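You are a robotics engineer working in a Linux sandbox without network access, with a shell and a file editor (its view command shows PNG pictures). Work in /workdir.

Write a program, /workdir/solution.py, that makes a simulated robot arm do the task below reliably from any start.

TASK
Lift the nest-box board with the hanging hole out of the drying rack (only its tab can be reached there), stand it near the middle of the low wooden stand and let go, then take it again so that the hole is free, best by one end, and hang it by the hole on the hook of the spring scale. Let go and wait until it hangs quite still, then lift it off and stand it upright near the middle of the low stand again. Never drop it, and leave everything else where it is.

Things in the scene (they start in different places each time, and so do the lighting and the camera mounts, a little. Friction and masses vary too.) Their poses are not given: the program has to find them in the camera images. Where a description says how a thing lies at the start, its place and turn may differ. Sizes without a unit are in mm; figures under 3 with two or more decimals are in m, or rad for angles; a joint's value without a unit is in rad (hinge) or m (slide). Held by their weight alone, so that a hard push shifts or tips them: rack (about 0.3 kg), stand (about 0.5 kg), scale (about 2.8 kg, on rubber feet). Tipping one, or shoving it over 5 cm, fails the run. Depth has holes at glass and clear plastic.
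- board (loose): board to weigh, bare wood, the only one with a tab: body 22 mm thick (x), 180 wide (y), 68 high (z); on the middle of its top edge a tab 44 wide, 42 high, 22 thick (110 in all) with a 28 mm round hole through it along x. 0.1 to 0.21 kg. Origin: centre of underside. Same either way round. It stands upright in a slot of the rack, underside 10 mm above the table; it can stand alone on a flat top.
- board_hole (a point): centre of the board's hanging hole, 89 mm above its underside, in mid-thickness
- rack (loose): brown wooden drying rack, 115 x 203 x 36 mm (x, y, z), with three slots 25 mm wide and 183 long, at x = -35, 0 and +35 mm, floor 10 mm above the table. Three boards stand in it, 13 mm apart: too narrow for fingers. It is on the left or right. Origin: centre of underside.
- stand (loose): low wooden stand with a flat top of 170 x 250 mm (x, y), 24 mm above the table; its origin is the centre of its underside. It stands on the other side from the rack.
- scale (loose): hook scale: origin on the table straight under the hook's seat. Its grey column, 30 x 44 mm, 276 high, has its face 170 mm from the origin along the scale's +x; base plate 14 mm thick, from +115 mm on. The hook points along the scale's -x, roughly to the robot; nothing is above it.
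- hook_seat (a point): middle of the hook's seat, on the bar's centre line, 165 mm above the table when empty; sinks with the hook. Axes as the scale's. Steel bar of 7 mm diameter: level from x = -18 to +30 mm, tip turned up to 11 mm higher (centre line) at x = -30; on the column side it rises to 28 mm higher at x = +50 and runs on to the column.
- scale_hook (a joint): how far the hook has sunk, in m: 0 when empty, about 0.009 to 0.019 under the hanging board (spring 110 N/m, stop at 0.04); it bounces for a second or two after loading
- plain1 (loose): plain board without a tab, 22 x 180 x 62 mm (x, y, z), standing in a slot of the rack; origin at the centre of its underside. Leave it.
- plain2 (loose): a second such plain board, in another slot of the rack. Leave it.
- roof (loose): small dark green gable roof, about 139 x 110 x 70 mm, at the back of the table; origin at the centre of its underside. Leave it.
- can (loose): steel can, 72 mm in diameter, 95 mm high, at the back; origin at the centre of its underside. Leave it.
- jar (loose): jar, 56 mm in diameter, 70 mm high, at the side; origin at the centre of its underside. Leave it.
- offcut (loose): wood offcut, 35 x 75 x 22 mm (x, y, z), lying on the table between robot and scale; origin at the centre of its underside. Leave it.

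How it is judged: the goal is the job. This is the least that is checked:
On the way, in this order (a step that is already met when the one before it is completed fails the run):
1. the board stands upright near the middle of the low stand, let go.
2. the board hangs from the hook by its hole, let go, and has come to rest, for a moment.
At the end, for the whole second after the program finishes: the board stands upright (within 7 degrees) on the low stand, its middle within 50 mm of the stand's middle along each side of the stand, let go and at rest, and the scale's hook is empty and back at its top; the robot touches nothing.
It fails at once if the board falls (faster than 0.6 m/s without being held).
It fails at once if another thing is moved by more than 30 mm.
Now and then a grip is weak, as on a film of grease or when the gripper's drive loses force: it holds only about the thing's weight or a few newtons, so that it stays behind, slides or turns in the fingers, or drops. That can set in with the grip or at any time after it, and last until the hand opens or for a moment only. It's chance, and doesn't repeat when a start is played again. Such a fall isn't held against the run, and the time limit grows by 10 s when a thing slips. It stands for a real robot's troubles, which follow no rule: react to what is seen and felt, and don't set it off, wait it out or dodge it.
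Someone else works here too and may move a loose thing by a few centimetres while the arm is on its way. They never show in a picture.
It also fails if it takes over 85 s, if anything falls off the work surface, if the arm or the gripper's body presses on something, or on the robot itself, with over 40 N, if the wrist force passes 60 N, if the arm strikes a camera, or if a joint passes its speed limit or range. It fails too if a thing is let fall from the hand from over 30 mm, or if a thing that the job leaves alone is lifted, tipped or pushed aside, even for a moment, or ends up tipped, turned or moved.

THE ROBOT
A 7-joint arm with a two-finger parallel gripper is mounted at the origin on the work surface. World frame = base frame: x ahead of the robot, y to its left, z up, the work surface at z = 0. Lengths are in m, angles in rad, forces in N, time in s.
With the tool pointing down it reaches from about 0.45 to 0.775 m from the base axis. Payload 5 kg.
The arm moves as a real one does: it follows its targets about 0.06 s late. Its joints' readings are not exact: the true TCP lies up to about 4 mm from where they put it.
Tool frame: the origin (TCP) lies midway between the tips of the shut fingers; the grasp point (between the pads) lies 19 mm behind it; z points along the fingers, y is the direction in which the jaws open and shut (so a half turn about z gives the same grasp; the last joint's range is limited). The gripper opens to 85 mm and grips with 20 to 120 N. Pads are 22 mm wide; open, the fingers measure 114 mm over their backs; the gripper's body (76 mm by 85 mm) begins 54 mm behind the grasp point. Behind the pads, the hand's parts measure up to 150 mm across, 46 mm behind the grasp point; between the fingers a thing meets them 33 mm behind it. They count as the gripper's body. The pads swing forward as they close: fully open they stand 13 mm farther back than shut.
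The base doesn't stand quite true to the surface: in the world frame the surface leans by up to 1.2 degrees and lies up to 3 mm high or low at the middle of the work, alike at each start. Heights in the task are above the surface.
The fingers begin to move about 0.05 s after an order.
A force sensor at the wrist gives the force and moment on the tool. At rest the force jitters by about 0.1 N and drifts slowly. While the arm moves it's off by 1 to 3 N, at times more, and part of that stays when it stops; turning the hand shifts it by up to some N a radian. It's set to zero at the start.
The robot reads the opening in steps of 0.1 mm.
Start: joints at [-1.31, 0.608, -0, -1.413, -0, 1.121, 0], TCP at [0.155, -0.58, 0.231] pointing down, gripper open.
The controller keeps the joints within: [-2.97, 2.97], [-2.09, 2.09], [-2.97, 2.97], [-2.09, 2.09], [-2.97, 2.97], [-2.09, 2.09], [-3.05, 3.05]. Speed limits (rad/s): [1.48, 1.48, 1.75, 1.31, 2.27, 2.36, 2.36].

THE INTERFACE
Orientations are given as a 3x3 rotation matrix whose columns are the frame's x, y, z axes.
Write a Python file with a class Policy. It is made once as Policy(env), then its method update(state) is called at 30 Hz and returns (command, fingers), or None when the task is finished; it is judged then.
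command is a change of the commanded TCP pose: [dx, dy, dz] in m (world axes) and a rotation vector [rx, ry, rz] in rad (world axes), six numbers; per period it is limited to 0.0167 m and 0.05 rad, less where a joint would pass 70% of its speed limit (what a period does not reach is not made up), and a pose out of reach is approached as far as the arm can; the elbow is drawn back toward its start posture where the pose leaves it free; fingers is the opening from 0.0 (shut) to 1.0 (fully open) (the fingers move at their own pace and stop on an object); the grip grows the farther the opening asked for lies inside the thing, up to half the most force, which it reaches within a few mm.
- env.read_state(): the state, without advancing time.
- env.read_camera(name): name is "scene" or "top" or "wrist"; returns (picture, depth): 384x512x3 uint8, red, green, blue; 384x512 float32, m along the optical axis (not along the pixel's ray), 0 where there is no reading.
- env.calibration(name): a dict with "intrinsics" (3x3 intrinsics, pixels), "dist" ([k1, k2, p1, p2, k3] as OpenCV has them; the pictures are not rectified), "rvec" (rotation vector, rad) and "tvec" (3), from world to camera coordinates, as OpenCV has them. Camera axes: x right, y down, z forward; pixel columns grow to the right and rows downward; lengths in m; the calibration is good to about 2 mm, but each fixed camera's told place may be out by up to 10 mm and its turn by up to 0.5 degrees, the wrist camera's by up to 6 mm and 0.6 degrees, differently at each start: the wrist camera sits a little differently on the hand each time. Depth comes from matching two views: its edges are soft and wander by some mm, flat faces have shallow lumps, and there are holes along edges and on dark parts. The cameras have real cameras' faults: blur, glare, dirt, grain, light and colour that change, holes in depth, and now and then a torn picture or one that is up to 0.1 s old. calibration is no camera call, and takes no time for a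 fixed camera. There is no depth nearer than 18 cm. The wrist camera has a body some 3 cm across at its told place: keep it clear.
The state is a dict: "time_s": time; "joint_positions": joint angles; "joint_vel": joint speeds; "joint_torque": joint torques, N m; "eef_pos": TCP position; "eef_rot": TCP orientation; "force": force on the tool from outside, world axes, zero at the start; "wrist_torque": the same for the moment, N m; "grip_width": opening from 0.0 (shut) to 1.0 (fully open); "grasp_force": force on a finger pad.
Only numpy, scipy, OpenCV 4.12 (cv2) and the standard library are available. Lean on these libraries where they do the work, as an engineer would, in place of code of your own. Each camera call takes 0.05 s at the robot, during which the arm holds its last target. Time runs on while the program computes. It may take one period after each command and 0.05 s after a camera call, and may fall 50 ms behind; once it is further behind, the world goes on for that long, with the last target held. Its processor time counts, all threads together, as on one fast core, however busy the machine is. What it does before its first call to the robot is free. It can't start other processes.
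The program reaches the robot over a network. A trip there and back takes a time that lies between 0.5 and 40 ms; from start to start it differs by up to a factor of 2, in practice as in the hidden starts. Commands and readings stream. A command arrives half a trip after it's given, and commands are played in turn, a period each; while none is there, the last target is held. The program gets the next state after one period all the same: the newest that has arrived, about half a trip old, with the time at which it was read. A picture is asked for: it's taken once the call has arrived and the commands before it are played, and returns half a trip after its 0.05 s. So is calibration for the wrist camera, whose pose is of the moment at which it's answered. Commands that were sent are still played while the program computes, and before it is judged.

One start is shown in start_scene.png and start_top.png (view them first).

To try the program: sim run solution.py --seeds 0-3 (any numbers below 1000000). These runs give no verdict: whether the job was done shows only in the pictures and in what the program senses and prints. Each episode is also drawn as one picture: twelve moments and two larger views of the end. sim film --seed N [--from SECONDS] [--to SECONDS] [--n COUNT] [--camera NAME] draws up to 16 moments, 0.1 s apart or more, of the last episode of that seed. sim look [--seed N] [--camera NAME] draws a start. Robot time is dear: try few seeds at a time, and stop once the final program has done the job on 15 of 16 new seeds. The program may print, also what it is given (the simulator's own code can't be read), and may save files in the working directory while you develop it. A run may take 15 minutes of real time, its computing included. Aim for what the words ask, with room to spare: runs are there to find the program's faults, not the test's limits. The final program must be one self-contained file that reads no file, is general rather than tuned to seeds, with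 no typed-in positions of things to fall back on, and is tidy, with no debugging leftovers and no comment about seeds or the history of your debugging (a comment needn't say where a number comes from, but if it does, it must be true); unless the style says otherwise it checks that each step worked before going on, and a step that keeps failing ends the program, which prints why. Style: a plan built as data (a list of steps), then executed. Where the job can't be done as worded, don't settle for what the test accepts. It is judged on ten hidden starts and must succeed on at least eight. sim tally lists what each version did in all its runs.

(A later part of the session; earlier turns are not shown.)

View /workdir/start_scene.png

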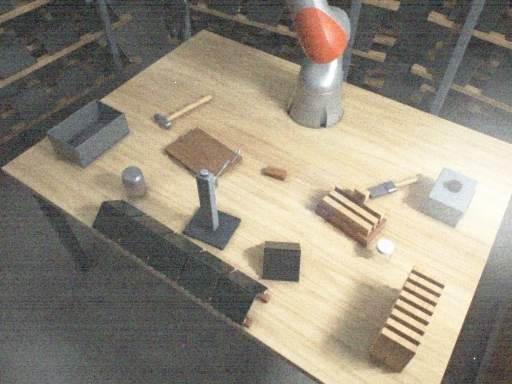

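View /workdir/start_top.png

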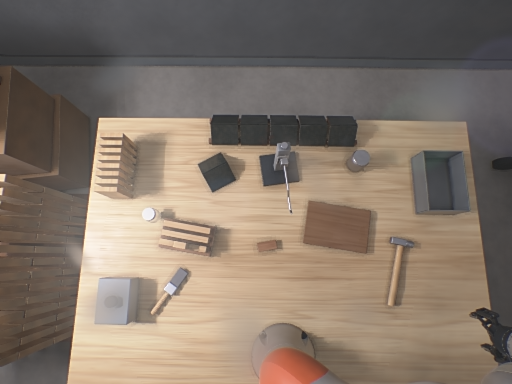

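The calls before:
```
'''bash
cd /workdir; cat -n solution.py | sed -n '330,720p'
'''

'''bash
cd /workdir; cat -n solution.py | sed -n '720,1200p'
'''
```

```text
   330	        normal = [0, 0, 1] if abs(normal[2]) > np.cos(0.05) else normal * np.sign(normal[2])
   331	        plane = frame(Rotation.align_vectors([normal], [[0, 0, 1]])[0].as_matrix(), centre)
   332	        middle, sides, yaw = bounding_box(apply(inv(plane), face)[:, :2])
   333	        if normal[2] < 0.9 or np.any(np.abs(sides - (TAB.z, BODY.y)) > 0.016):
   334	            continue
   335	        for heading in (yaw, yaw + np.pi):
   336	            board = plane @ pose(*middle, 0, heading) @ pose(-TAB.z / 2, 0, -BODY.x / 2) @ LYING
   337	            _, y, z = apply(inv(board), face).T
   338	            if np.mean((z > BODY.z + 0.008) & (np.abs(y) > TAB.y / 2 + 0.008)) < 0.02 < np.mean(z > BODY.z + 0.008):
   339	                return board
   340	    return None
   341	
   342	
   343	def wrist_camera_offset(picture, depth, intrinsics, mount):
   344	    """How far the wrist camera sits from its told place (tool frame), from where it sees the open pads."""
   345	    red = cv2.GaussianBlur(picture[..., 0].astype(np.float32), (0, 0), 0.8)
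   346	    valid = cv2.medianBlur((depth > 0).astype(np.uint8), 5)
   347	    corners = OPEN_PAD_TIP * [[1, -1, 1], [1, 1, 1]]
   348	    rims = corners * [-0.3, 1, 1]
   349	
   350	    def pixels(points, offset=np.zeros(3)):
   351	        seen = apply(inv(mount), points - offset) @ intrinsics.T
   352	        return seen[:, :2] / seen[:, 2:]
   353	
   354	    # The fingers are too near to have depth, so the readings end at the row of their tips.
   355	    tip_row = max(v - 20.5 + np.percentile(valid[v - 20:v + 25, u - 30:u - 15].sum(0), 70)
   356	                  for u, v in pixels(corners).astype(int))
   357	    first = int(tip_row) + 12
   358	    slope = np.gradient(red[first:first + 9].mean(0))
   359	    rim_columns = []
   360	    for (u, _), edge in zip(pixels(rims).astype(int), (slope, -slope)):
   361	        i = u - 14 + np.argmax(edge[u - 14:u + 15])
   362	        rim_columns.append(i + 0.5 * (edge[i - 1] - edge[i + 1]) / (edge[i - 1] - 2 * edge[i] + edge[i + 1]))
   363	    return least_squares(lambda offset: np.r_[pixels(rims, offset)[:, 0] - rim_columns,
   364	                                              pixels(corners, offset)[:, 1].mean() - tip_row], np.zeros(3)).x
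   365	
   366	
   367	# ---------------------------------------------------------------- the arm
   368	
   369	def wrist_point(T):
   370	    """The wrist's centre, seen from the shoulder, with the TCP at T."""
   371	    return apply(T, [0, 0, -WRIST_TO_TCP]) - [0, 0, SHOULDER_HEIGHT]
   372	
   373	
   374	def main_joints(T):
   375	    """Base, shoulder and elbow angles with the TCP at T and the elbow upright."""
   376	    x, y, z = wrist = wrist_point(T)
   377	    elbow = np.arccos(np.clip((wrist @ wrist - UPPER_ARM ** 2 - FOREARM ** 2) / (2 * UPPER_ARM * FOREARM), -1, 1))
   378	    lean = np.arctan2(FOREARM * np.sin(elbow), UPPER_ARM + FOREARM * np.cos(elbow))
   379	    return np.array([np.arctan2(y, x), np.arctan2(np.hypot(x, y), z) - lean, elbow])
   380	
   381	
   382	def reach_margin(T):
   383	    """How far T is within the arm's reach and its wrist joints' ranges, in m (0.1 m to the radian)."""
   384	    distance = np.linalg.norm(wrist_point(T))
   385	    base, shoulder, elbow = main_joints(T)
   386	    wrist = (inv(pose(yaw=base, pitch=shoulder + elbow)) @ T @ pose(yaw=np.pi))[:3, :3]
   387	    twist, bend, spin = np.arctan2(wrist[1, 2], wrist[0, 2]), np.arccos(wrist[2, 2]), np.arctan2(wrist[2, 1], -wrist[2, 0])
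   388	    return min(distance - 0.414, 0.79 - distance, 0.1 * min(2.0 - abs(twist), bend - 0.2, 2.05 - bend, 2.95 - abs(spin)))
   389	
   390	
   391	def clearance(T, obstacles):
   392	    """Distance from the obstacle points to hand and wrist, taken as a row of balls."""
   393	    behind, radii = np.array([[0.06, 0.11, 0.16, 0.21, 0.26, 0.31], [0.06, 0.07, 0.07, 0.07, 0.085, 0.085]])
   394	    return np.min(obstacles.query(apply(T, np.outer(behind, [0, 0, -1])))[0] - radii)
   395	
   396	
   397	def trajectory(poses, speed, blend):
   398	    """One pose per period along straight lines, with the corners rounded over blend periods."""
   399	    times = [0.0]
   400	    for a, b in zip(poses, poses[1:]):
   401	        times.append(times[-1] + max(np.linalg.norm(b[:3, 3] - a[:3, 3]) / speed,
   402	                                     Rotation.from_matrix(a[:3, :3].T @ b[:3, :3]).magnitude() / 1.0,
   403	                                     np.max(np.abs(main_joints(b) - main_joints(a))) / 0.7, 1e-3))
   404	    poses = np.array(poses)
   405	    ticks = np.clip(np.arange(2 - blend, np.ceil(times[-1] * RATE) + blend) / RATE, 0, times[-1])
   406	    quats = Slerp(times, Rotation.from_matrix(poses[:, :3, :3]))(ticks).as_quat()
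   407	    quats *= np.cumprod(np.r_[1, np.sign((quats[1:] * quats[:-1]).sum(1))])[:, None]
   408	    path = np.column_stack([np.interp(ticks, times, poses[:, i, 3]) for i in range(3)] + [quats])
   409	    path = np.lib.stride_tricks.sliding_window_view(path, blend, axis=0).mean(-1)
   410	    return [frame(R, p) for R, p in zip(Rotation.from_quat(path[:, 3:]).as_matrix(), path[:, :3])]
   411	
   412	
   413	class Robot:
   414	    """Motion, gripper and cameras. Methods that take time are generators of commands."""
   415	
   416	    def __init__(self, env):
   417	        self.env = env
   418	        self.state = env.read_state()
   419	        self.level = np.eye(4)  # the table frame in the world
   420	        self.target = self.hand
   421	        self.opening = 1.0
   422	        self.least_grip = self.least_load = None  # pad force and load under which a motion fails, if watched
   423	        self.empty_force, self.empty_moment = np.zeros(3), 0.0  # felt before the fingers last closed
   424	        self.camera_offset = np.zeros(3)
   425	        self.rays = {}
   426	
   427	    @property
   428	    def hand(self):
   429	        return inv(self.level) @ frame(self.state["eef_rot"], self.state["eef_pos"])
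   430	
   431	    @property
   432	    def width(self):
   433	        return self.state["grip_width"] * MAX_OPENING
   434	
   435	    @property
   436	    def holding(self):
   437	        return self.width > 0.015 and self.state["grasp_force"] > 0.1
   438	
   439	    @property
   440	    def moment(self):
   441	        """Moment about the jaws' axis, without the hand's own weight."""
   442	        axes = self.state["eef_rot"]
   443	        return axes[:, 1] @ self.state["wrist_torque"] + HAND_MOMENT * axes[2, 0]
   444	
   445	    @property
   446	    def load(self):
   447	        """Moment (N m) about the jaws' axis with which a board held by its end weighs on the hand."""
   448	        return self.empty_moment - self.moment
   449	
   450	    def camera_pose(self, calibration):
   451	        return inv(self.level) @ inv(frame(cv2.Rodrigues(calibration["rvec"])[0], calibration["tvec"]))
   452	
   453	    def look(self, name="wrist"):
   454	        _, depth = self.env.read_camera(name)
   455	        calibration = self.env.calibration(name)
   456	        if name not in self.rays:
   457	            pixels = np.dstack(np.indices(depth.shape, np.float32)[::-1]).reshape(-1, 1, 2)
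   458	            rays = cv2.undistortPoints(pixels, calibration["intrinsics"], calibration["dist"])
   459	            self.rays[name] = np.dstack([rays.reshape(*depth.shape, 2), np.ones_like(depth)])
   460	        camera = self.camera_pose(calibration)
   461	        if name == "wrist":
   462	            camera[:3, 3] += self.hand[:3, :3] @ self.camera_offset
   463	        return View(depth, self.rays[name], calibration["intrinsics"], camera)
   464	
   465	    def calibrate(self):
   466	        """Level the frame with the fixed cameras and find the wrist camera's true place on the hand."""
   467	        a, b, _ = np.mean([self.look(name).table for name in ("top", "scene")], axis=0)
   468	        middle = np.array([0.55, 0, 0])  # of the work, where the table is within a few mm of zero height
   469	        tilt = Rotation.from_rotvec([b, -a, 0])
   470	        self.level = self.level @ frame(tilt.as_matrix(), middle - tilt.apply(middle))
   471	        self.target = self.hand
   472	        calibration = self.env.calibration("wrist")
   473	        mount = inv(self.hand) @ self.camera_pose(calibration)
   474	        offset = np.median([wrist_camera_offset(*self.env.read_camera("wrist"), calibration["intrinsics"], mount)
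   475	                            for _ in range(3)], axis=0)
   476	        self.camera_offset = np.clip(offset, -0.006, 0.006)
   477	
   478	    def command(self, T):
   479	        """The command that takes the target to T."""
   480	        axes = self.level[:3, :3]
   481	        turn = Rotation.from_matrix(T[:3, :3] @ self.target[:3, :3].T).as_rotvec()
   482	        change = np.r_[axes @ (T[:3, 3] - self.target[:3, 3]), axes @ turn]
   483	        self.target = T
   484	        return change, self.opening
   485	
   486	    def wait(self, seconds):
   487	        for _ in range(round(seconds * RATE)):
   488	            yield self.command(self.target)
   489	
   490	    def feel(self, reading):
   491	        """Hold still for a moment; returns the mean of reading()."""
   492	        values = []
   493	        for _ in range(6):
   494	            yield self.command(self.target)
   495	            values.append(reading())
   496	        return np.mean(values, axis=0)
   497	
   498	    def grip_fault(self, loads):
   499	        if self.least_grip is not None and self.width < 0.015:
   500	            return "the board came out of the fingers"
   501	        if self.least_grip is not None and self.state["grasp_force"] < self.least_grip:
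   502	            return "the grip went weak"
   503	        if self.least_load is not None and len(loads) >= 4 and max(loads[-4:]) < self.least_load:
   504	            return "the board turned in the fingers"
   505	        return None
   506	
   507	    def follow(self, poses, speed, force_limit, blend=8, patience=1, until=lambda: False):
   508	        """Run through the poses, or until() holds; brakes and fails if the grip goes.
   509	
   510	        Returns True if it was stopped by a force over the limit for patience periods.
   511	        """
   512	        rest, loads, pushed = self.state["force"], [], 0
   513	        for T in trajectory([self.target, *poses], speed, blend) + [poses[-1]] * 5:
   514	            if not pushed:
   515	                free = self.hand
   516	            stride = T[:3, 3] - self.target[:3, 3]
   517	            yield self.command(T)
   518	            pushed = pushed + 1 if np.linalg.norm(self.state["force"] - rest) > force_limit else 0
   519	            if pushed == patience:
   520	                for back in trajectory([self.target, free], 0.3, 1):  # the target runs ahead of the arm
   521	                    yield self.command(back)
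   522	                yield from self.wait(0.2)
   523	                return True
   524	            if until():
   525	                break
   526	            loads.append(self.load)
   527	            fault = self.grip_fault(loads)
   528	            if fault:
   529	                for share in (0.75, 0.5, 0.25):
   530	                    yield self.command(pose(*share * stride) @ self.target)
   531	                raise StepFailed(fault)
   532	        return False
   533	
   534	    def move(self, *poses, speed=0.35, force_limit=12.0, blend=8):
   535	        """Go through the poses and stop at the last, without bumping into anything."""
   536	        if len(poses) == 1 and np.allclose(poses[0], self.target):
   537	            return
   538	        for _ in range(3):
   539	            require(not (yield from self.follow(poses, speed, force_limit, blend, patience=2)), "the hand met resistance")
   540	            for _ in range(6):
   541	                if np.abs(inv(self.hand) @ self.target - np.eye(4)).max() < 0.001:
   542	                    return
   543	                yield self.command(self.target)
   544	            self.target, poses = self.hand, poses[-1:]
   545	        raise StepFailed("a pose is out of reach")
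   546	
   547	    def close(self, thickness):
   548	        """Grip a thing of the given thickness, and watch the grip from then on."""
   549	        felt = yield from self.feel(lambda: np.r_[self.state["force"], self.moment])
   550	        self.empty_force, self.empty_moment = felt[:3], felt[3]
   551	        self.opening = 0.0
   552	        for _ in range(round(1.2 * RATE)):
   553	            yield self.command(self.target)
   554	            if self.state["grasp_force"] > FIRM_GRIP:
   555	                break
   556	        yield from self.wait(0.1)
   557	        require(abs(self.width - thickness) < 0.004, "the fingers did not close on the board")
   558	        require(self.state["grasp_force"] > FIRM_GRIP, "the grip is weak")
   559	        self.least_grip = FIRM_GRIP
   560	
   561	    def open(self):
   562	        self.least_grip = self.least_load = None
   563	        self.opening = 1.0
   564	        for _ in range(round(1.5 * RATE)):
   565	            if self.width > 0.08:
   566	                return
   567	            yield self.command(self.target)
   568	        raise StepFailed("the fingers did not open")
   569	
   570	
   571	# ---------------------------------------------------------------- grips: the TCP in the board's frame
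   572	
   573	END_GRASP = np.array([BODY.y / 2 - 0.019, BODY.z - 0.017])  # y and z of the grasp point at an end
   574	VIEW_DISTANCE = 0.12  # backed off so far from an end grip, the wrist camera has depth on the whole board
   575	
   576	
   577	def face_grip(side, y, z, tilt):
   578	    """Jaws across the thickness, hand leaning by tilt toward the end at side * y, camera on the other side."""
   579	    return pose(0, side * y, z, -side * np.pi / 2, -tilt) @ POINTING_DOWN @ pose(z=GRASP_BEHIND_TCP)
   580	
   581	
   582	def tab_grip(side):
   583	    return face_grip(side, 0, HOLE_HEIGHT, 0)
   584	
   585	
   586	def tab_viewpoint(side):
   587	    return face_grip(side, 0.04, HOLE_HEIGHT + 0.115, 0)
   588	
   589	
   590	def end_grip(side, tilt):
   591	    return face_grip(side, *END_GRASP, tilt)
   592	
   593	
   594	def lying_grip(x, y, heading, lean, spin, tips_ahead):
   595	    """Grip at (x, y) in the LYING frame, the hand leaning toward heading and the fingertips just off the support."""
   596	    height = 0.004 + tips_ahead * np.cos(lean) + OPEN_PAD_TIP[0] * abs(np.sin(lean)) - BODY.x / 2
   597	    return inv(LYING) @ pose(x, y, height, heading, lean) @ POINTING_DOWN @ pose(z=GRASP_BEHIND_TCP, yaw=spin)
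   598	
   599	
   600	# A lying board can be set upright if it is held across its tab by a hand leaning well over.
   601	# Held across one end it can only be moved to where such a grip is possible.
   602	RIGHTING_GRIPS = [lying_grip(0.096, 0, 0, lean, spin, 0.016) for lean in (0.78, 0.55) for spin in (0, np.pi)]
   603	SHIFTING_GRIPS = [lying_grip(BODY.z / 2, end * 0.068, end * np.pi / 2, lean, spin, 0.011)
   604	                  for lean in (0, 0.35, 0.7, -0.35) for end in (1, -1) for spin in (0, np.pi)]
   605	
   606	
   607	# ---------------------------------------------------------------- the job
   608	
   609	OVER_HOOK = SEAT_HEIGHT + 0.055  # a height that clears the whole bar
   610	PAST_HOOK = BODY.y / 2 + 0.04  # so far to one side, the board is past the bar
   611	LAST_BIT = 0.003  # of the way down to a support, taken slowest: the arm is stiff
   612	# Heights of the hole over the seat: with the board clear over the bar, and with it just higher than the stand.
   613	# Where it can be, a board held by one end is carried low: if it turns in the fingers, its far end then lands
   614	# before it can swing out of them.
   615	HIGH = OVER_HOOK + HOLE_HEIGHT - SEAT_HEIGHT
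   616	LOW = STAND.z + 0.014 + HOLE_HEIGHT - SEAT_HEIGHT
   617	# The hole's way onto the hook, as (x, z) in the seat's frame: in at the tip's height, then low along the seat.
   618	THREADING = [(-0.054, 0.009), (-0.036, 0.009), (-0.027, 0.004), (0.005, 0.004)]
   619	
   620	
   621	class Job:
   622	    """The steps, the recovery, and what is known about the things."""
   623	
   624	    def __init__(self, robot):
   625	        self.robot = robot
   626	        self.board = self.stand = self.seat = None  # poses, as last seen
   627	        self.obstacles = None  # tree of points on the taller things
   628	        self.side = self.tilt = None  # the end to take the board by, and the hand's lean
   629	        self.grip = None  # the grip in use
   630	        self.can_right = False  # whether the grip on a lying board is one of RIGHTING_GRIPS
   631	        self.first_gap = 0.0  # far_end_gap when the fingers closed
   632	        self.scale_view = None  # the picture in which the hook was last located
   633	        self.weighed = False
   634	
   635	    # -- seeing
   636	
   637	    def measure(self, locate, guess):
   638	        """Locate a thing with the wrist camera, until two pictures agree; returns its pose and the last view."""
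   639	        found, reason = [], "the pictures of a thing disagree"
   640	        for _ in range(5):
   641	            view = self.robot.look()
   642	            try:
   643	                T = locate(view, guess)
   644	            except StepFailed as failure:
   645	                reason = str(failure)
   646	                continue
   647	            for other in found:
   648	                if np.linalg.norm(T[:3, 3] - other[:3, 3]) < 0.002 and abs(yaw_of(inv(T) @ other)) < 0.02:
   649	                    mean = Rotation.from_matrix([T[:3, :3], other[:3, :3]]).mean()
   650	                    return frame(mean.as_matrix(), (T + other)[:3, 3] / 2), view
   651	            found.append(T)
   652	        raise StepFailed(reason)
   653	
   654	    def unmoved(self, view, T, radius, lowest):
   655	        return any(not has_shifted(view, self.robot.look(), T, radius, lowest) for _ in range(2))
   656	
   657	    def far_end_gap(self):
   658	        """By how much (m) the held board's far end, which is too near to have depth, falls short in the picture."""
   659	        x, y = np.meshgrid([-0.004, 0, 0.004], np.arange(0.03, BODY.y / 2, 0.0005))
   660	        line = np.c_[x.ravel(), -self.side * y.ravel(), np.full(x.size, BODY.z)]
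   661	        return self.robot.look().sees_through(apply(self.robot.hand @ inv(self.grip), line)).mean() * np.ptp(y)
   662	
   663	    def check_grip(self):
   664	        require(any(self.far_end_gap() < self.first_gap + 0.005 for _ in range(2)), "the board slipped in the fingers")
   665	
   666	    # -- places and ways
   667	
   668	    @property
   669	    def by_end(self):
   670	        """Whether the grip is an end grip on the upright board."""
   671	        return abs(self.grip[0, 1]) > 0.9 and abs(self.grip[1, 3]) > TAB.y / 2
   672	
   673	    @property
   674	    def stand_side(self):
   675	        return np.sign((inv(self.seat) @ self.stand)[1, 3])
   676	
   677	    @property
   678	    def must_cross(self):
   679	        """Whether the hand has to pass over the hook between the stand and its place beside the hook."""
   680	        return self.side != self.stand_side
   681	
   682	    def spot_on_stand(self):
   683	        """The board's pose on the middle of the stand, turned to face the robot as far as the stand allows."""
   684	        turn = np.clip(bearing(self.stand) - yaw_of(self.stand), -0.6, 0.6)
   685	        return self.stand @ pose(z=STAND.z, yaw=turn)
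   686	
   687	    def hole_at(self, x, z):
   688	        """The board's pose with the hole's centre at (x, z) in the seat's frame."""
   689	        return self.seat @ pose(x, 0, z - HOLE_HEIGHT)
   690	
   691	    def hole_now(self):
   692	        """Where the held board's hole is in the seat's frame, unless it has slipped."""
   693	        return apply(inv(self.seat) @ self.robot.target @ inv(self.grip), [0, 0, HOLE_HEIGHT])
   694	
   695	    def end_viewpoint(self):
   696	        return backed_off(self.board @ end_grip(self.side, self.tilt), VIEW_DISTANCE)
   697	
   698	    def before_hook(self, z, farthest=0.075):
   699	        """TCP pose of the end grip with the hole at height z, as far before the seat as the arm reaches."""
   700	        grip = end_grip(self.side, self.tilt)
   701	        poses = [self.hole_at(x, z) @ grip for x in np.linspace(-farthest, THREADING[0][0], 8)]
   702	        return next((T for T in poses if reach_margin(T) > 0.008), poses[-1])
   703	
   704	    def at_height(self, hand, z):
   705	        """A TCP pose raised or lowered until the held board's hole is at height z over the seat."""
   706	        return raised(hand, z - apply(inv(self.seat) @ hand @ inv(self.grip), [0, 0, HOLE_HEIGHT])[2])
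   707	
   708	    def beside_hook(self, hand, toward):
   709	        """A TCP pose moved sideways, to the side of the pose toward, until the held board is past the hook."""
   710	        y, wanted = ((inv(self.seat) @ T)[1, 3] for T in (hand @ inv(self.grip), toward))
   711	        return pose(*self.seat[:3, 1] * np.sign(wanted) * max(0, PAST_HOOK - y * np.sign(wanted))) @ hand
   712	
   713	    def room(self, poses):
   714	        """The least margin, in reach or in clearance, of the TCP poses."""
   715	        return min(min(reach_margin(T), clearance(T, self.obstacles)) for T in poses)
   716	
   717	    def choose(self, options, poses_of):
   718	        """The first option whose TCP poses leave room to spare, or else the one that leaves the most."""
   719	        best, most = None, -0.005
   720	        for option in options:
```

```text
   720	        for option in options:
   721	            room = self.room(poses_of(option))
   722	            if room > 0.015:
   723	                return option
   724	            if room > most:
   725	                best, most = option, room
   726	        require(best is not None, "the hand cannot get at the board")
   727	        return best
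   728	
   729	    def choose_end_grip(self):
   730	        """Lean the hand away from the scale, unless the hook is then out of reach."""
   731	        def poses_of(option):
   732	            on_stand = self.spot_on_stand() @ end_grip(*option)
   733	            return on_stand, backed_off(on_stand, VIEW_DISTANCE), self.hole_at(*THREADING[0]) @ end_grip(*option)
   734	
   735	        tilts = (0.52, 0.65, 0.35, 0.78)
   736	        side = self.stand_side
   737	        if all(self.room(poses_of((side, tilt))) < 0.006 for tilt in tilts):
   738	            side = -side
   739	        self.side, self.tilt = self.choose([(side, tilt) for tilt in tilts], poses_of)
   740	
   741	    def travel(self, goal):
   742	        """Go to goal on an arc about the base; near the scale it is above the hook and short of the column."""
   743	        ends = np.array([self.robot.target, goal])
   744	        radii, heights, angles = np.hypot(*ends[:, :2, 3].T), ends[:, 2, 3], [bearing(T) for T in ends]
   745	        height = heights.max()
   746	        sides = apply(inv(self.seat), ends[:, :3, 3])[:, 1]
   747	        if sides.min() < PAST_HOOK and sides.max() > -PAST_HOOK:
   748	            radii[:] = min(0.48, np.hypot(*apply(self.seat, [COLUMN_FROM_SEAT, 0, 0])[:2]) - 0.16)
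   749	            height = max(height, OVER_HOOK + HOLE_HEIGHT - GRASP_BEHIND_TCP)
   750	        # Half way the hand points down, spun to between its two ends: so the last joint stays within its range.
   751	        first, last = (pose(yaw=-angle) @ T for angle, T in zip(angles, ends))
   752	        spin = np.mean([np.arctan2(T[0, 1], -T[1, 1]) for T in (first, last)])
   753	        turns = Slerp([0, 0.5, 1], Rotation.from_matrix([T[:3, :3] for T in (first, pose(yaw=spin) @ POINTING_DOWN, last)]))
   754	        arc = [pose(yaw=np.interp(k, [0, 1], angles)) @ frame(turns(k).as_matrix(), (np.interp(k, [0, 1], radii), 0, height))
   755	               for k in np.linspace(0.25, 0.75, 5)]
   756	        above = [raised(T, max(0, height - 0.04 - T[2, 3])) for T in ends]
   757	        yield from self.robot.move(above[0], *arc, above[1], goal)
   758	
   759	    # -- taking and setting down
   760	
   761	    def take(self, grip, viewpoint, clear):
   762	        """From viewpoint (TCP in the board's frame), close in on the upright board and grip it.
   763	
   764	        That it has not been moved is checked with the fingertips just clear of it, and again before they close.
   765	        """
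   766	        robot = self.robot
   767	        for _ in range(3):
   768	            self.board, view = self.measure(locate_board, self.board)
   769	            for distance, speed in ((clear, 0.2), (0, 0.08)):
   770	                yield from robot.move(backed_off(self.board @ grip, distance), speed=speed, force_limit=6)
   771	                if not self.unmoved(view, self.board, 0.13, self.board[2, 3] + 0.02):
   772	                    break
   773	            else:
   774	                break
   775	            print("         the board was moved: looking again")
   776	            yield from robot.move(backed_off(self.board @ grip, 0.07), self.board @ viewpoint, speed=0.2)
   777	        else:
   778	            raise StepFailed("the board keeps moving")
   779	        self.grip = grip
   780	        yield from robot.close(BODY.x)
   781	        self.first_gap = min(self.far_end_gap() for _ in range(2))
   782	        require(self.first_gap < 0.008, "the board is not in the fingers as planned")
   783	
   784	    def lift(self, height):
   785	        """Lift the board just gripped; the force with which the closing fingers pressed it down is no resistance."""
   786	        pressed = np.linalg.norm(self.robot.state["force"] - self.robot.empty_force)
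   787	        yield from self.robot.move(raised(self.robot.target, height), speed=0.06, force_limit=8 + pressed)
   788	
   789	    def watch_load(self):
   790	        """Check that the whole board weighs on its end grip, and have the motions from here on watch that."""
   791	        load = yield from self.robot.feel(lambda: self.robot.load)
   792	        require(load > LEAST_BOARD_LOAD, "the hand does not feel the board's weight")
   793	        self.check_grip()
   794	        self.robot.least_load = 0.45 * load
   795	
   796	    def lower_onto_hook(self):
   797	        """Lower the hand until the spring carries the board; returns whether it does."""
   798	        robot = self.robot
   799	        robot.least_load = None
   800	        x, _, z = self.hole_now()
   801	        lowest = BAR_RADIUS - HOLE_RADIUS - MAX_SINKING
   802	        yield from robot.follow([raised(robot.target, lowest - z)], 0.03, 6.0, blend=4, until=lambda: robot.load < 0.045)
   803	        self.board = self.hole_at(x, np.clip(self.hole_now()[2], lowest + 0.008, lowest + 0.018))
   804	        return (yield from robot.feel(lambda: robot.load)) < 0.08
   805	
   806	    def touch_down(self, depth, speed=0.01):
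   807	        """Lower the hand slowly, by depth at most; returns whether the board touched."""
   808	        return (yield from self.robot.follow([raised(self.robot.target, -depth)], speed, 3.0, blend=3))
   809	
   810	    def set_down(self, board, slow_from):
   811	        """Lower the held board to its pose, feeling for the support over the last slow_from, and let go.
   812	
   813	        A weak grip gives way before the force rises; the board is down all the same.
   814	        """
   815	        robot = self.robot
   816	        goal = board @ self.grip
   817	        over = raised(goal, max(slow_from, robot.target[2, 3] - goal[2, 3] - 0.01))
   818	        robot.least_load = None
   819	        yield from robot.move(over, raised(goal, slow_from), speed=0.08, force_limit=6)
   820	        robot.least_grip = None
   821	        if slow_from > LAST_BIT:
   822	            yield from self.touch_down(slow_from - LAST_BIT)
   823	        yield from self.touch_down((robot.target - goal)[2, 3] + 0.008, 0.006)
   824	        require(robot.holding, "the board came out of the fingers")
   825	        self.board = board
   826	        yield from robot.open()
   827	
   828	    # -- steps of the plan
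   829	
   830	    def survey(self):
   831	        self.robot.calibrate()
   832	        view = self.robot.look("top")
   833	        self.stand, self.board, self.seat = survey_stand(view), survey_rack(view), survey_scale(view)
   834	        tall = view.points[view.valid & (view.height > 0.035) & (view.height < 0.3) & (view.points[..., 0] > 0.25)]
   835	        bar = np.concatenate([np.linspace(a, b, 8) for a, b in zip(BAR_LINE, BAR_LINE[1:])])
   836	        self.obstacles = KDTree(np.r_[tall[::3], apply(self.seat, bar)])
   837	        self.choose_end_grip()
   838	        yield from self.robot.wait(0.1)
   839	
   840	    def look_at_hook(self):
   841	        """Locate the hook with the hand turned as it will be for the board, so that the camera's errors cancel."""
   842	        for _ in range(2):
   843	            choice = self.side, self.tilt
   844	            yield from self.travel(self.before_hook(HIGH))
   845	            self.seat, self.scale_view = self.measure(locate_hook, self.seat)
   846	            self.choose_end_grip()
   847	            if choice == (self.side, self.tilt):
   848	                break
   849	
   850	    def take_by_tab(self):
   851	        viewpoint = self.board @ tab_viewpoint(self.side)
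   852	        near = np.abs(viewpoint - self.robot.target).max() < 0.08
   853	        yield from self.robot.move(viewpoint) if near else self.travel(viewpoint)
   854	        yield from self.take(tab_grip(self.side), tab_viewpoint(self.side), 0.038)
   855	
   856	    def lift_out(self):
   857	        robot = self.robot
   858	        yield from self.lift(0.02)
   859	        robot.least_grip = 0  # from here on the stand is the nearest safe place, even with a weak grip
   860	        yield from robot.move(raised(robot.target, 0.06), speed=0.15, force_limit=8)
   861	
   862	    def carry_to_stand(self):
   863	        yield from self.travel(raised(self.spot_on_stand() @ self.grip, 0.05))
   864	
   865	    def stand_board(self):
   866	        """A board held by the tab may have slid down unseen, so it is lowered slowly for longer."""
   867	        if self.by_end:
   868	            self.check_grip()
   869	        self.stand, _ = self.measure(locate_stand, self.stand)
   870	        yield from self.set_down(self.spot_on_stand(), LAST_BIT if self.by_end else 0.03)
   871	        yield from self.robot.move(backed_off(self.robot.target, 0.06), self.end_viewpoint(), speed=0.2)
   872	
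   873	    def check_standing(self):
   874	        yield from self.robot.move(self.end_viewpoint())
   875	        self.board, _ = self.measure(locate_board, self.board)
   876	        self.stand, _ = self.measure(locate_stand, self.stand)
   877	        require(self.whereabouts() == "on the stand", "the board does not stand near the stand's middle")
   878	
   879	    def take_by_end(self):
   880	        yield from self.robot.move(self.end_viewpoint())
   881	        grip = end_grip(self.side, self.tilt)
   882	        yield from self.take(grip, backed_off(grip, VIEW_DISTANCE), 0.04)
   883	
   884	    def lift_by_end(self):
   885	        yield from self.lift(0.014)
   886	        yield from self.watch_load()
   887	
   888	    def face_hook(self):
   889	        """Bring the hole before the hook's tip, checking on the way that the scale is where it was seen."""
   890	        robot = self.robot
   891	        from_above = self.must_cross
   892	        for _ in range(3):
   893	            if from_above:
   894	                yield from robot.move(self.at_height(robot.target, HIGH), self.before_hook(HIGH), speed=0.25, blend=14)
   895	                self.seat, self.scale_view = self.measure(locate_hook, self.seat)
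   896	            level, entry = self.before_hook(THREADING[0][1]), self.hole_at(*THREADING[0]) @ self.grip
   897	            ways = ([self.before_hook(HIGH), level], [entry]) if from_above else ([self.before_hook(LOW)], [level, entry])
   898	            for way in ways:
   899	                yield from robot.move(*way, speed=0.18, force_limit=6, blend=14)
   900	                self.check_grip()
   901	                if not self.unmoved(self.scale_view, self.seat @ pose(COLUMN_FROM_SEAT), 0.1, 0.008):
   902	                    break
   903	            else:
   904	                return
   905	            print("         the scale was moved: looking again")
   906	            yield from robot.move(self.before_hook(self.hole_now()[2], farthest=0.11), speed=0.1, force_limit=6)
   907	            from_above = True
   908	        raise StepFailed("the scale keeps moving")
   909	
   910	    def hang(self):
   911	        robot = self.robot
   912	        yield from robot.move(*(self.hole_at(*p) @ self.grip for p in THREADING[1:]), speed=0.028, force_limit=4.5)
   913	        self.check_grip()
   914	        require((yield from self.lower_onto_hook()), "the hook does not take the board's weight")
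   915	        yield from robot.open()
   916	
   917	    def wait_until_still(self):
   918	        """Watch the heights of the hanging board's two ends until they stay put for longer than a swing."""
   919	        robot = self.robot
   920	        yield from robot.move(self.end_viewpoint(), speed=0.2)
   921	        start, samples, still = robot.state["time_s"], [], False
   922	        while not still:
   923	            view = robot.look()
   924	            local = apply(inv(self.board), view.points[view.near(self.board, 0.1)])
   925	            top = local[(outside(BODY, local[:, :2]) < -0.003) & (np.abs(local[:, 2] - BODY.z) < 0.025)]
   926	            ends = [top[end * top[:, 1] > 0.05, 2] for end in (-1, 1)]
   927	            yield from robot.wait(1 / RATE)
   928	            waited = robot.state["time_s"] - start
   929	            if min(map(len, ends)) > 30:
   930	                samples.append((waited, *map(np.median, ends)))
   931	            recent = np.array([heights for time, *heights in samples if time > waited - 1.2])
   932	            require(len(recent) or waited < 1.2, "the board is not on the hook")
   933	            require(waited < 15, "the board does not come to rest")
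   934	            still = waited > 1.3 and len(recent) >= 4 and recent.std(0).max() < 0.00015 + 0.00003 * waited
   935	        self.board, _ = self.measure(locate_board, self.board)
   936	        require(self.whereabouts() == "on the hook", "the board does not hang by its hole")
   937	        sunk = (self.hole_at(0, BAR_RADIUS - HOLE_RADIUS) - self.board)[2, 3]
   938	        print(f"         the board hangs still; the hook has sunk {sunk * 1000:.0f} mm")
   939	        self.weighed = True
   940	
   941	    def lift_off(self):
   942	        """Raise the board until the hook is back at its top, and draw it off over the tip."""
   943	        robot = self.robot
   944	        x, y, _ = self.hole_now()
   945	        along = np.clip(x, BAR_LINE[1, 0] + BODY.x / 2, BAR_LINE[2, 0] - BODY.x / 2)
   946	        self.seat = self.seat @ pose(x - along, y)  # the hanging board shows best where the seat is
   947	        yield from robot.move(self.hole_at(along, THREADING[-1][1]) @ self.grip, speed=0.05, force_limit=6)
   948	        yield from self.watch_load()
   949	        yield from robot.move(*(self.hole_at(*p) @ self.grip for p in THREADING[-2::-1]), speed=0.035, force_limit=4.5)
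   950	        self.check_grip()
   951	
   952	    def carry_back(self):
   953	        over = raised(self.spot_on_stand() @ self.grip, 0.02)
   954	        if self.must_cross:
   955	            way = self.before_hook(HIGH), self.at_height(over, HIGH)
   956	        else:
   957	            way = self.before_hook(LOW + 0.006),
   958	        yield from self.robot.move(self.before_hook(THREADING[0][1]), *way, over, speed=0.18, force_limit=6, blend=14)
   959	
   960	    # -- steps for a board that has fallen over
   961	
   962	    def way_in(self, hand):
   963	        """The poses that the hand passes on its way down to a lying board."""
   964	        return [hand] + [raised(backed_off(hand, 0.05), height) for height in (0, 0.06, 0.12)]
   965	
   966	    def take_lying(self, grips=RIGHTING_GRIPS + SHIFTING_GRIPS):
   967	        robot = self.robot
   968	        self.grip = self.choose(grips, lambda grip: self.way_in(self.board @ grip))
   969	        self.can_right = any(self.grip is grip for grip in RIGHTING_GRIPS)
   970	        hand = self.board @ self.grip
   971	        yield from self.travel(backed_off(hand, 0.05))
   972	        yield from robot.move(backed_off(hand, 0.018), speed=0.12, force_limit=6)
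   973	        if (yield from robot.follow([hand], 0.02, 3.0, blend=3)):
   974	            require(np.linalg.norm(robot.target[:3, 3] - hand[:3, 3]) < 0.008, "a finger landed on something")
   975	            yield from robot.move(backed_off(robot.target, 0.008), speed=0.05)
   976	            self.grip = inv(self.board) @ robot.target
   977	        yield from robot.close(TAB.y if self.can_right else BODY.z)
   978	        yield from self.lift(0.02)
   979	        up = backed_off(raised(robot.target, 0.03), 0.03)
   980	        yield from robot.move(up, self.beside_hook(up, backed_off(up, 0.15)), speed=0.2)
   981	
   982	    def get_righting_grip(self):
   983	        """If the board is held by an end, lay it on the stand and take it by the tab."""
   984	        if self.can_right:
   985	            return
   986	        boards = [self.stand @ pose(z=STAND.z + BODY.x / 2, yaw=yaw) @ pose(-0.045) @ LYING
   987	                  for yaw in np.arange(12) * np.pi / 6]
   988	        board, grip = self.choose([(T, grip) for grip in RIGHTING_GRIPS for T in boards],
   989	                                  lambda option: [option[0] @ self.grip] + self.way_in(option[0] @ option[1]))
   990	        yield from self.travel(raised(board @ self.grip, 0.04))
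   991	        yield from self.set_down(board, 0.012)
   992	        yield from self.robot.move(raised(self.robot.target, 0.06), speed=0.2)
   993	        yield from self.take_lying([grip])
   994	
   995	    def set_upright(self):
   996	        turns = sorted(np.arange(-11, 13) * np.pi / 12, key=lambda turn: abs(fold(turn)))
   997	        board = self.choose([self.spot_on_stand() @ pose(yaw=turn) for turn in turns],
   998	                            lambda T: (T @ self.grip, raised(backed_off(T @ self.grip, 0.03), 0.08)))
   999	        yield from self.travel(raised(board @ self.grip, 0.06))
  1000	        yield from self.set_down(board, 0.02)
  1001	        yield from self.robot.move(raised(backed_off(self.robot.target, 0.03), 0.08), speed=0.2)
  1002	        self.board = self.within_wrist_range(board)
  1003	        return (yield from self.go_to_board())
  1004	
  1005	    # -- recovery
  1006	
  1007	    def within_wrist_range(self, board):
  1008	        """The upright board's pose, or the same turned half round, whichever suits the hand's last joint."""
  1009	        suits = np.cos(yaw_of(board) - bearing(board) - self.side * 0.7) > 0
  1010	        return board if suits else board @ pose(yaw=np.pi)
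  1011	
  1012	    def whereabouts(self):
  1013	        """Where the upright board is, as a key of WAY_ON."""
  1014	        x, y, z = apply(inv(self.seat) @ self.board, [0, 0, HOLE_HEIGHT])
  1015	        if np.hypot(x, y) < 0.06 and 0.003 < BAR_RADIUS - HOLE_RADIUS - z < MAX_SINKING:
  1016	            return "on the hook"
  1017	        if x > -0.13 and abs(y) < 0.11:
  1018	            return "upright by the hook"
  1019	        offset = inv(self.spot_on_stand()) @ self.board
  1020	        handy = abs(yaw_of(offset)) < 0.15 or (abs(yaw_of(offset)) < 0.6 and self.room([self.end_viewpoint()]) > 0)
  1021	        if np.hypot(*offset[:2, 3]) < 0.035 and abs(offset[2, 3]) < 0.006 and handy:
  1022	            return "on the stand"
  1023	        return "upright elsewhere"
  1024	
  1025	    def go_to_board(self):
  1026	        """Go to where the steps that lead on from the upright board's whereabouts begin, and return these."""
  1027	        place = self.whereabouts()
  1028	        if place != "upright elsewhere":
  1029	            yield from self.travel(self.end_viewpoint())
  1030	        return place
  1031	
  1032	    def leave_on_hook(self):
  1033	        """If the hook is in the hole, let the spring take the board; returns whether it did."""
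  1034	        x, y, z = self.hole_now()
  1035	        if x < THREADING[1][0] or abs(y) > 0.02 or z > 0.02:
  1036	            return False
  1037	        if (yield from self.robot.follow([self.hole_at(THREADING[-1][0], z) @ self.grip], 0.03, 5.0)):
  1038	            return False
  1039	        return (yield from self.lower_onto_hook())
  1040	
  1041	    def press_down(self, goal):
  1042	        """Lower an end grip to goal, firmly enough for the support to level a board that droops."""
  1043	        robot = self.robot
  1044	        if (robot.target - goal)[2, 3] > 0.02 and (yield from robot.follow([raised(goal, 0.02)], 0.04, 12.0)):
  1045	            return
  1046	        yield from robot.follow([goal], 0.012, 12.0, blend=3)
  1047	
  1048	    def drag_to_stand(self):
  1049	        """Bring an end grip over the stand, hand first, so that a drooping far end trails and rides up its edge."""
  1050	        robot = self.robot
  1051	        x, y, z = self.hole_now()
  1052	        if abs(y) < 0.03 and x > THREADING[0][0] - 0.01:
  1053	            yield from robot.move(self.before_hook(z), speed=0.05, force_limit=8)
  1054	        if self.must_cross:
  1055	            # The board may dangle; lowered from beyond the stand's middle, it is drawn level over its far corner.
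  1056	            up = self.at_height(robot.target, HIGH)
  1057	            way = up, self.beside_hook(up, self.stand), self.spot_on_stand() @ pose(0, -self.side * 0.11, 0.14) @ self.grip
  1058	        else:
  1059	            if z > LOW + 0.015:
  1060	                yield from self.press_down(self.at_height(robot.target, LOW))
  1061	            way = self.at_height(robot.target, LOW + 0.04), self.at_height(self.spot_on_stand() @ self.grip, LOW + 0.04)
  1062	        yield from robot.move(*way, speed=0.15, force_limit=8, blend=14)
  1063	
  1064	    def put_down(self):
  1065	        """Bring the held board to the nearest support; returns whether it is then thought to be upright."""
  1066	        robot = self.robot
  1067	        held, spot = robot.target @ inv(self.grip), self.spot_on_stand()
  1068	        if self.by_end:
  1069	            if not (yield from self.leave_on_hook()):
  1070	                if np.hypot(*(held - spot)[:2, 3]) > 0.03 or (held - spot)[2, 3] > 0.09:
  1071	                    yield from self.drag_to_stand()
  1072	                    held = spot
  1073	                self.board = raised(held, spot[2, 3] - held[2, 3])
  1074	                yield from self.press_down(self.board @ self.grip)
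  1075	            return True
  1076	        upright = held[2, 2] > 0.99
  1077	        x, y, z = (held - self.board)[:3, 3]
  1078	        if np.hypot(x, y) < 0.01 and z < 0.035:
  1079	            yield from self.touch_down(max(z, 0) + 0.001)
  1080	            return upright
  1081	        if upright and np.hypot(*(held - spot)[:2, 3]) < 0.04:
  1082	            spot = raised(held, (spot - held)[2, 3])
  1083	        else:
  1084	            if not upright:
  1085	                spot = frame(held[:3, :3], apply(self.stand, [0, 0, STAND.z + BODY.x / 2]))
  1086	            yield from self.travel(raised(spot @ self.grip, 0.05))
  1087	        yield from self.set_down(spot, 0.03)
  1088	        return upright
  1089	
  1090	    def search(self):
  1091	        """Look for the board from high above, on one side of the hook and then the other; returns its whereabouts."""
  1092	        robot = self.robot
  1093	        near_side = 1 if bearing(robot.target) > bearing(self.seat) else -1
  1094	        near_radius = np.clip(np.hypot(*robot.target[:2, 3]) - 0.07, 0.44, 0.58)
  1095	        for side, radius in ((near_side, near_radius), (-near_side, 0.44)):
  1096	            yield from self.travel(pose(yaw=bearing(self.seat) + side * 0.45) @ pose(radius, 0, 0.33) @ POINTING_DOWN)
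  1097	            for _ in range(2):
  1098	                view = robot.look()
  1099	                with suppress(StepFailed):
  1100	                    self.stand = locate_stand(view, self.stand)
  1101	                upright = search_upright(view, [self.hole_at(THREADING[-1][0], -HOLE_RADIUS - MAX_SINKING / 2)])
  1102	                if upright is not None:
  1103	                    self.board = self.within_wrist_range(upright)
  1104	                    return (yield from self.go_to_board())
  1105	                lying = search_lying(view, self.stand)
  1106	                if lying is not None:
  1107	                    self.board = lying
  1108	                    return "lying"
  1109	        raise StepFailed("the board is neither upright nor flat anywhere in sight")
  1110	
  1111	    def recover(self):
  1112	        """Get the board out of the hand safely and find it; returns its whereabouts."""
  1113	        robot = self.robot
  1114	        robot.least_grip, robot.least_load = 0, None
  1115	        yield from robot.wait(0.2)
  1116	        upright = robot.holding and (yield from self.put_down())
  1117	        yield from robot.open()
  1118	        if robot.target[2, 3] < OVER_HOOK:
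  1119	            yield from robot.move(backed_off(robot.target, 0.07), speed=0.2)
  1120	        return self.whereabouts() if upright else (yield from self.search())
  1121	
  1122	
  1123	# ---------------------------------------------------------------- the plan
  1124	
  1125	Step = namedtuple("Step", "name action")
  1126	
  1127	SURVEY = [Step("find the things", Job.survey), Step("look at the hook", Job.look_at_hook)]
  1128	STANDING = [Step("check that it stands", Job.check_standing)]
  1129	FETCH = [
  1130	    Step("take the board by its tab", Job.take_by_tab),
  1131	    Step("lift it out", Job.lift_out),
  1132	    Step("carry it to the stand", Job.carry_to_stand),
  1133	    Step("stand it", Job.stand_board),
  1134	    *STANDING,
  1135	]
  1136	HANG = [
  1137	    Step("take it by one end", Job.take_by_end),
  1138	    Step("lift it", Job.lift_by_end),
  1139	    Step("bring it before the hook", Job.face_hook),
  1140	    Step("hang it", Job.hang),
  1141	]
  1142	RETURN = [
  1143	    Step("wait until it hangs still", Job.wait_until_still),
  1144	    Step("take it again", Job.take_by_end),
  1145	    Step("lift it off", Job.lift_off),
  1146	    Step("carry it back", Job.carry_back),
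  1147	    Step("stand it again", Job.stand_board),
  1148	    *STANDING,
  1149	]
  1150	FETCH_BY_END = [
  1151	    Step("take it by one end", Job.take_by_end),
  1152	    Step("lift it", Job.lift_by_end),
  1153	    Step("bring it over the stand", Job.drag_to_stand),
  1154	    Step("stand it", Job.stand_board),
  1155	    *STANDING,
  1156	]
  1157	RIGHT = [
  1158	    Step("take the lying board", Job.take_lying),
  1159	    Step("get a grip to right it with", Job.get_righting_grip),
  1160	    Step("set it upright", Job.set_upright),
  1161	]
  1162	
  1163	PLAN = SURVEY + FETCH + HANG + RETURN
  1164	
  1165	# When a step reports the board's whereabouts, the plan goes on with these steps, and then with the weighing if it is still due.
  1166	WAY_ON = {
  1167	    "lying": RIGHT,
  1168	    "upright by the hook": FETCH_BY_END,
  1169	    "upright elsewhere": FETCH,
  1170	    "on the stand": STANDING,
  1171	    "on the hook": RETURN,
  1172	}
  1173	MAX_FAILURES = 5
  1174	
  1175	
  1176	class Policy:
  1177	    def __init__(self, env):
  1178	        self.robot = Robot(env)
  1179	        self.commands = self.execute(Job(self.robot))
  1180	
  1181	    def update(self, state):
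  1182	        self.robot.state = state
  1183	        return next(self.commands, None)
  1184	
  1185	    def execute(self, job):
  1186	        recovery = Step("put the board down and find it", Job.recover)
  1187	        steps, failures = list(PLAN), Counter()
  1188	        while steps:
  1189	            step = steps.pop(0)
  1190	            print(f"{self.robot.state['time_s']:5.1f} s  {step.name}")
  1191	            try:
  1192	                place = yield from step.action(job)
  1193	            except StepFailed as failure:
  1194	                failures[step] += 1
  1195	                print(f"         failed: {failure}")
  1196	                if failures[step] == MAX_FAILURES:
  1197	                    print(f"Giving up: '{step.name}' failed {MAX_FAILURES} times, last because {failure}.")
  1198	                    return
  1199	                steps = [step, *steps] if step in SURVEY else [recovery]
  1200	                continue
```

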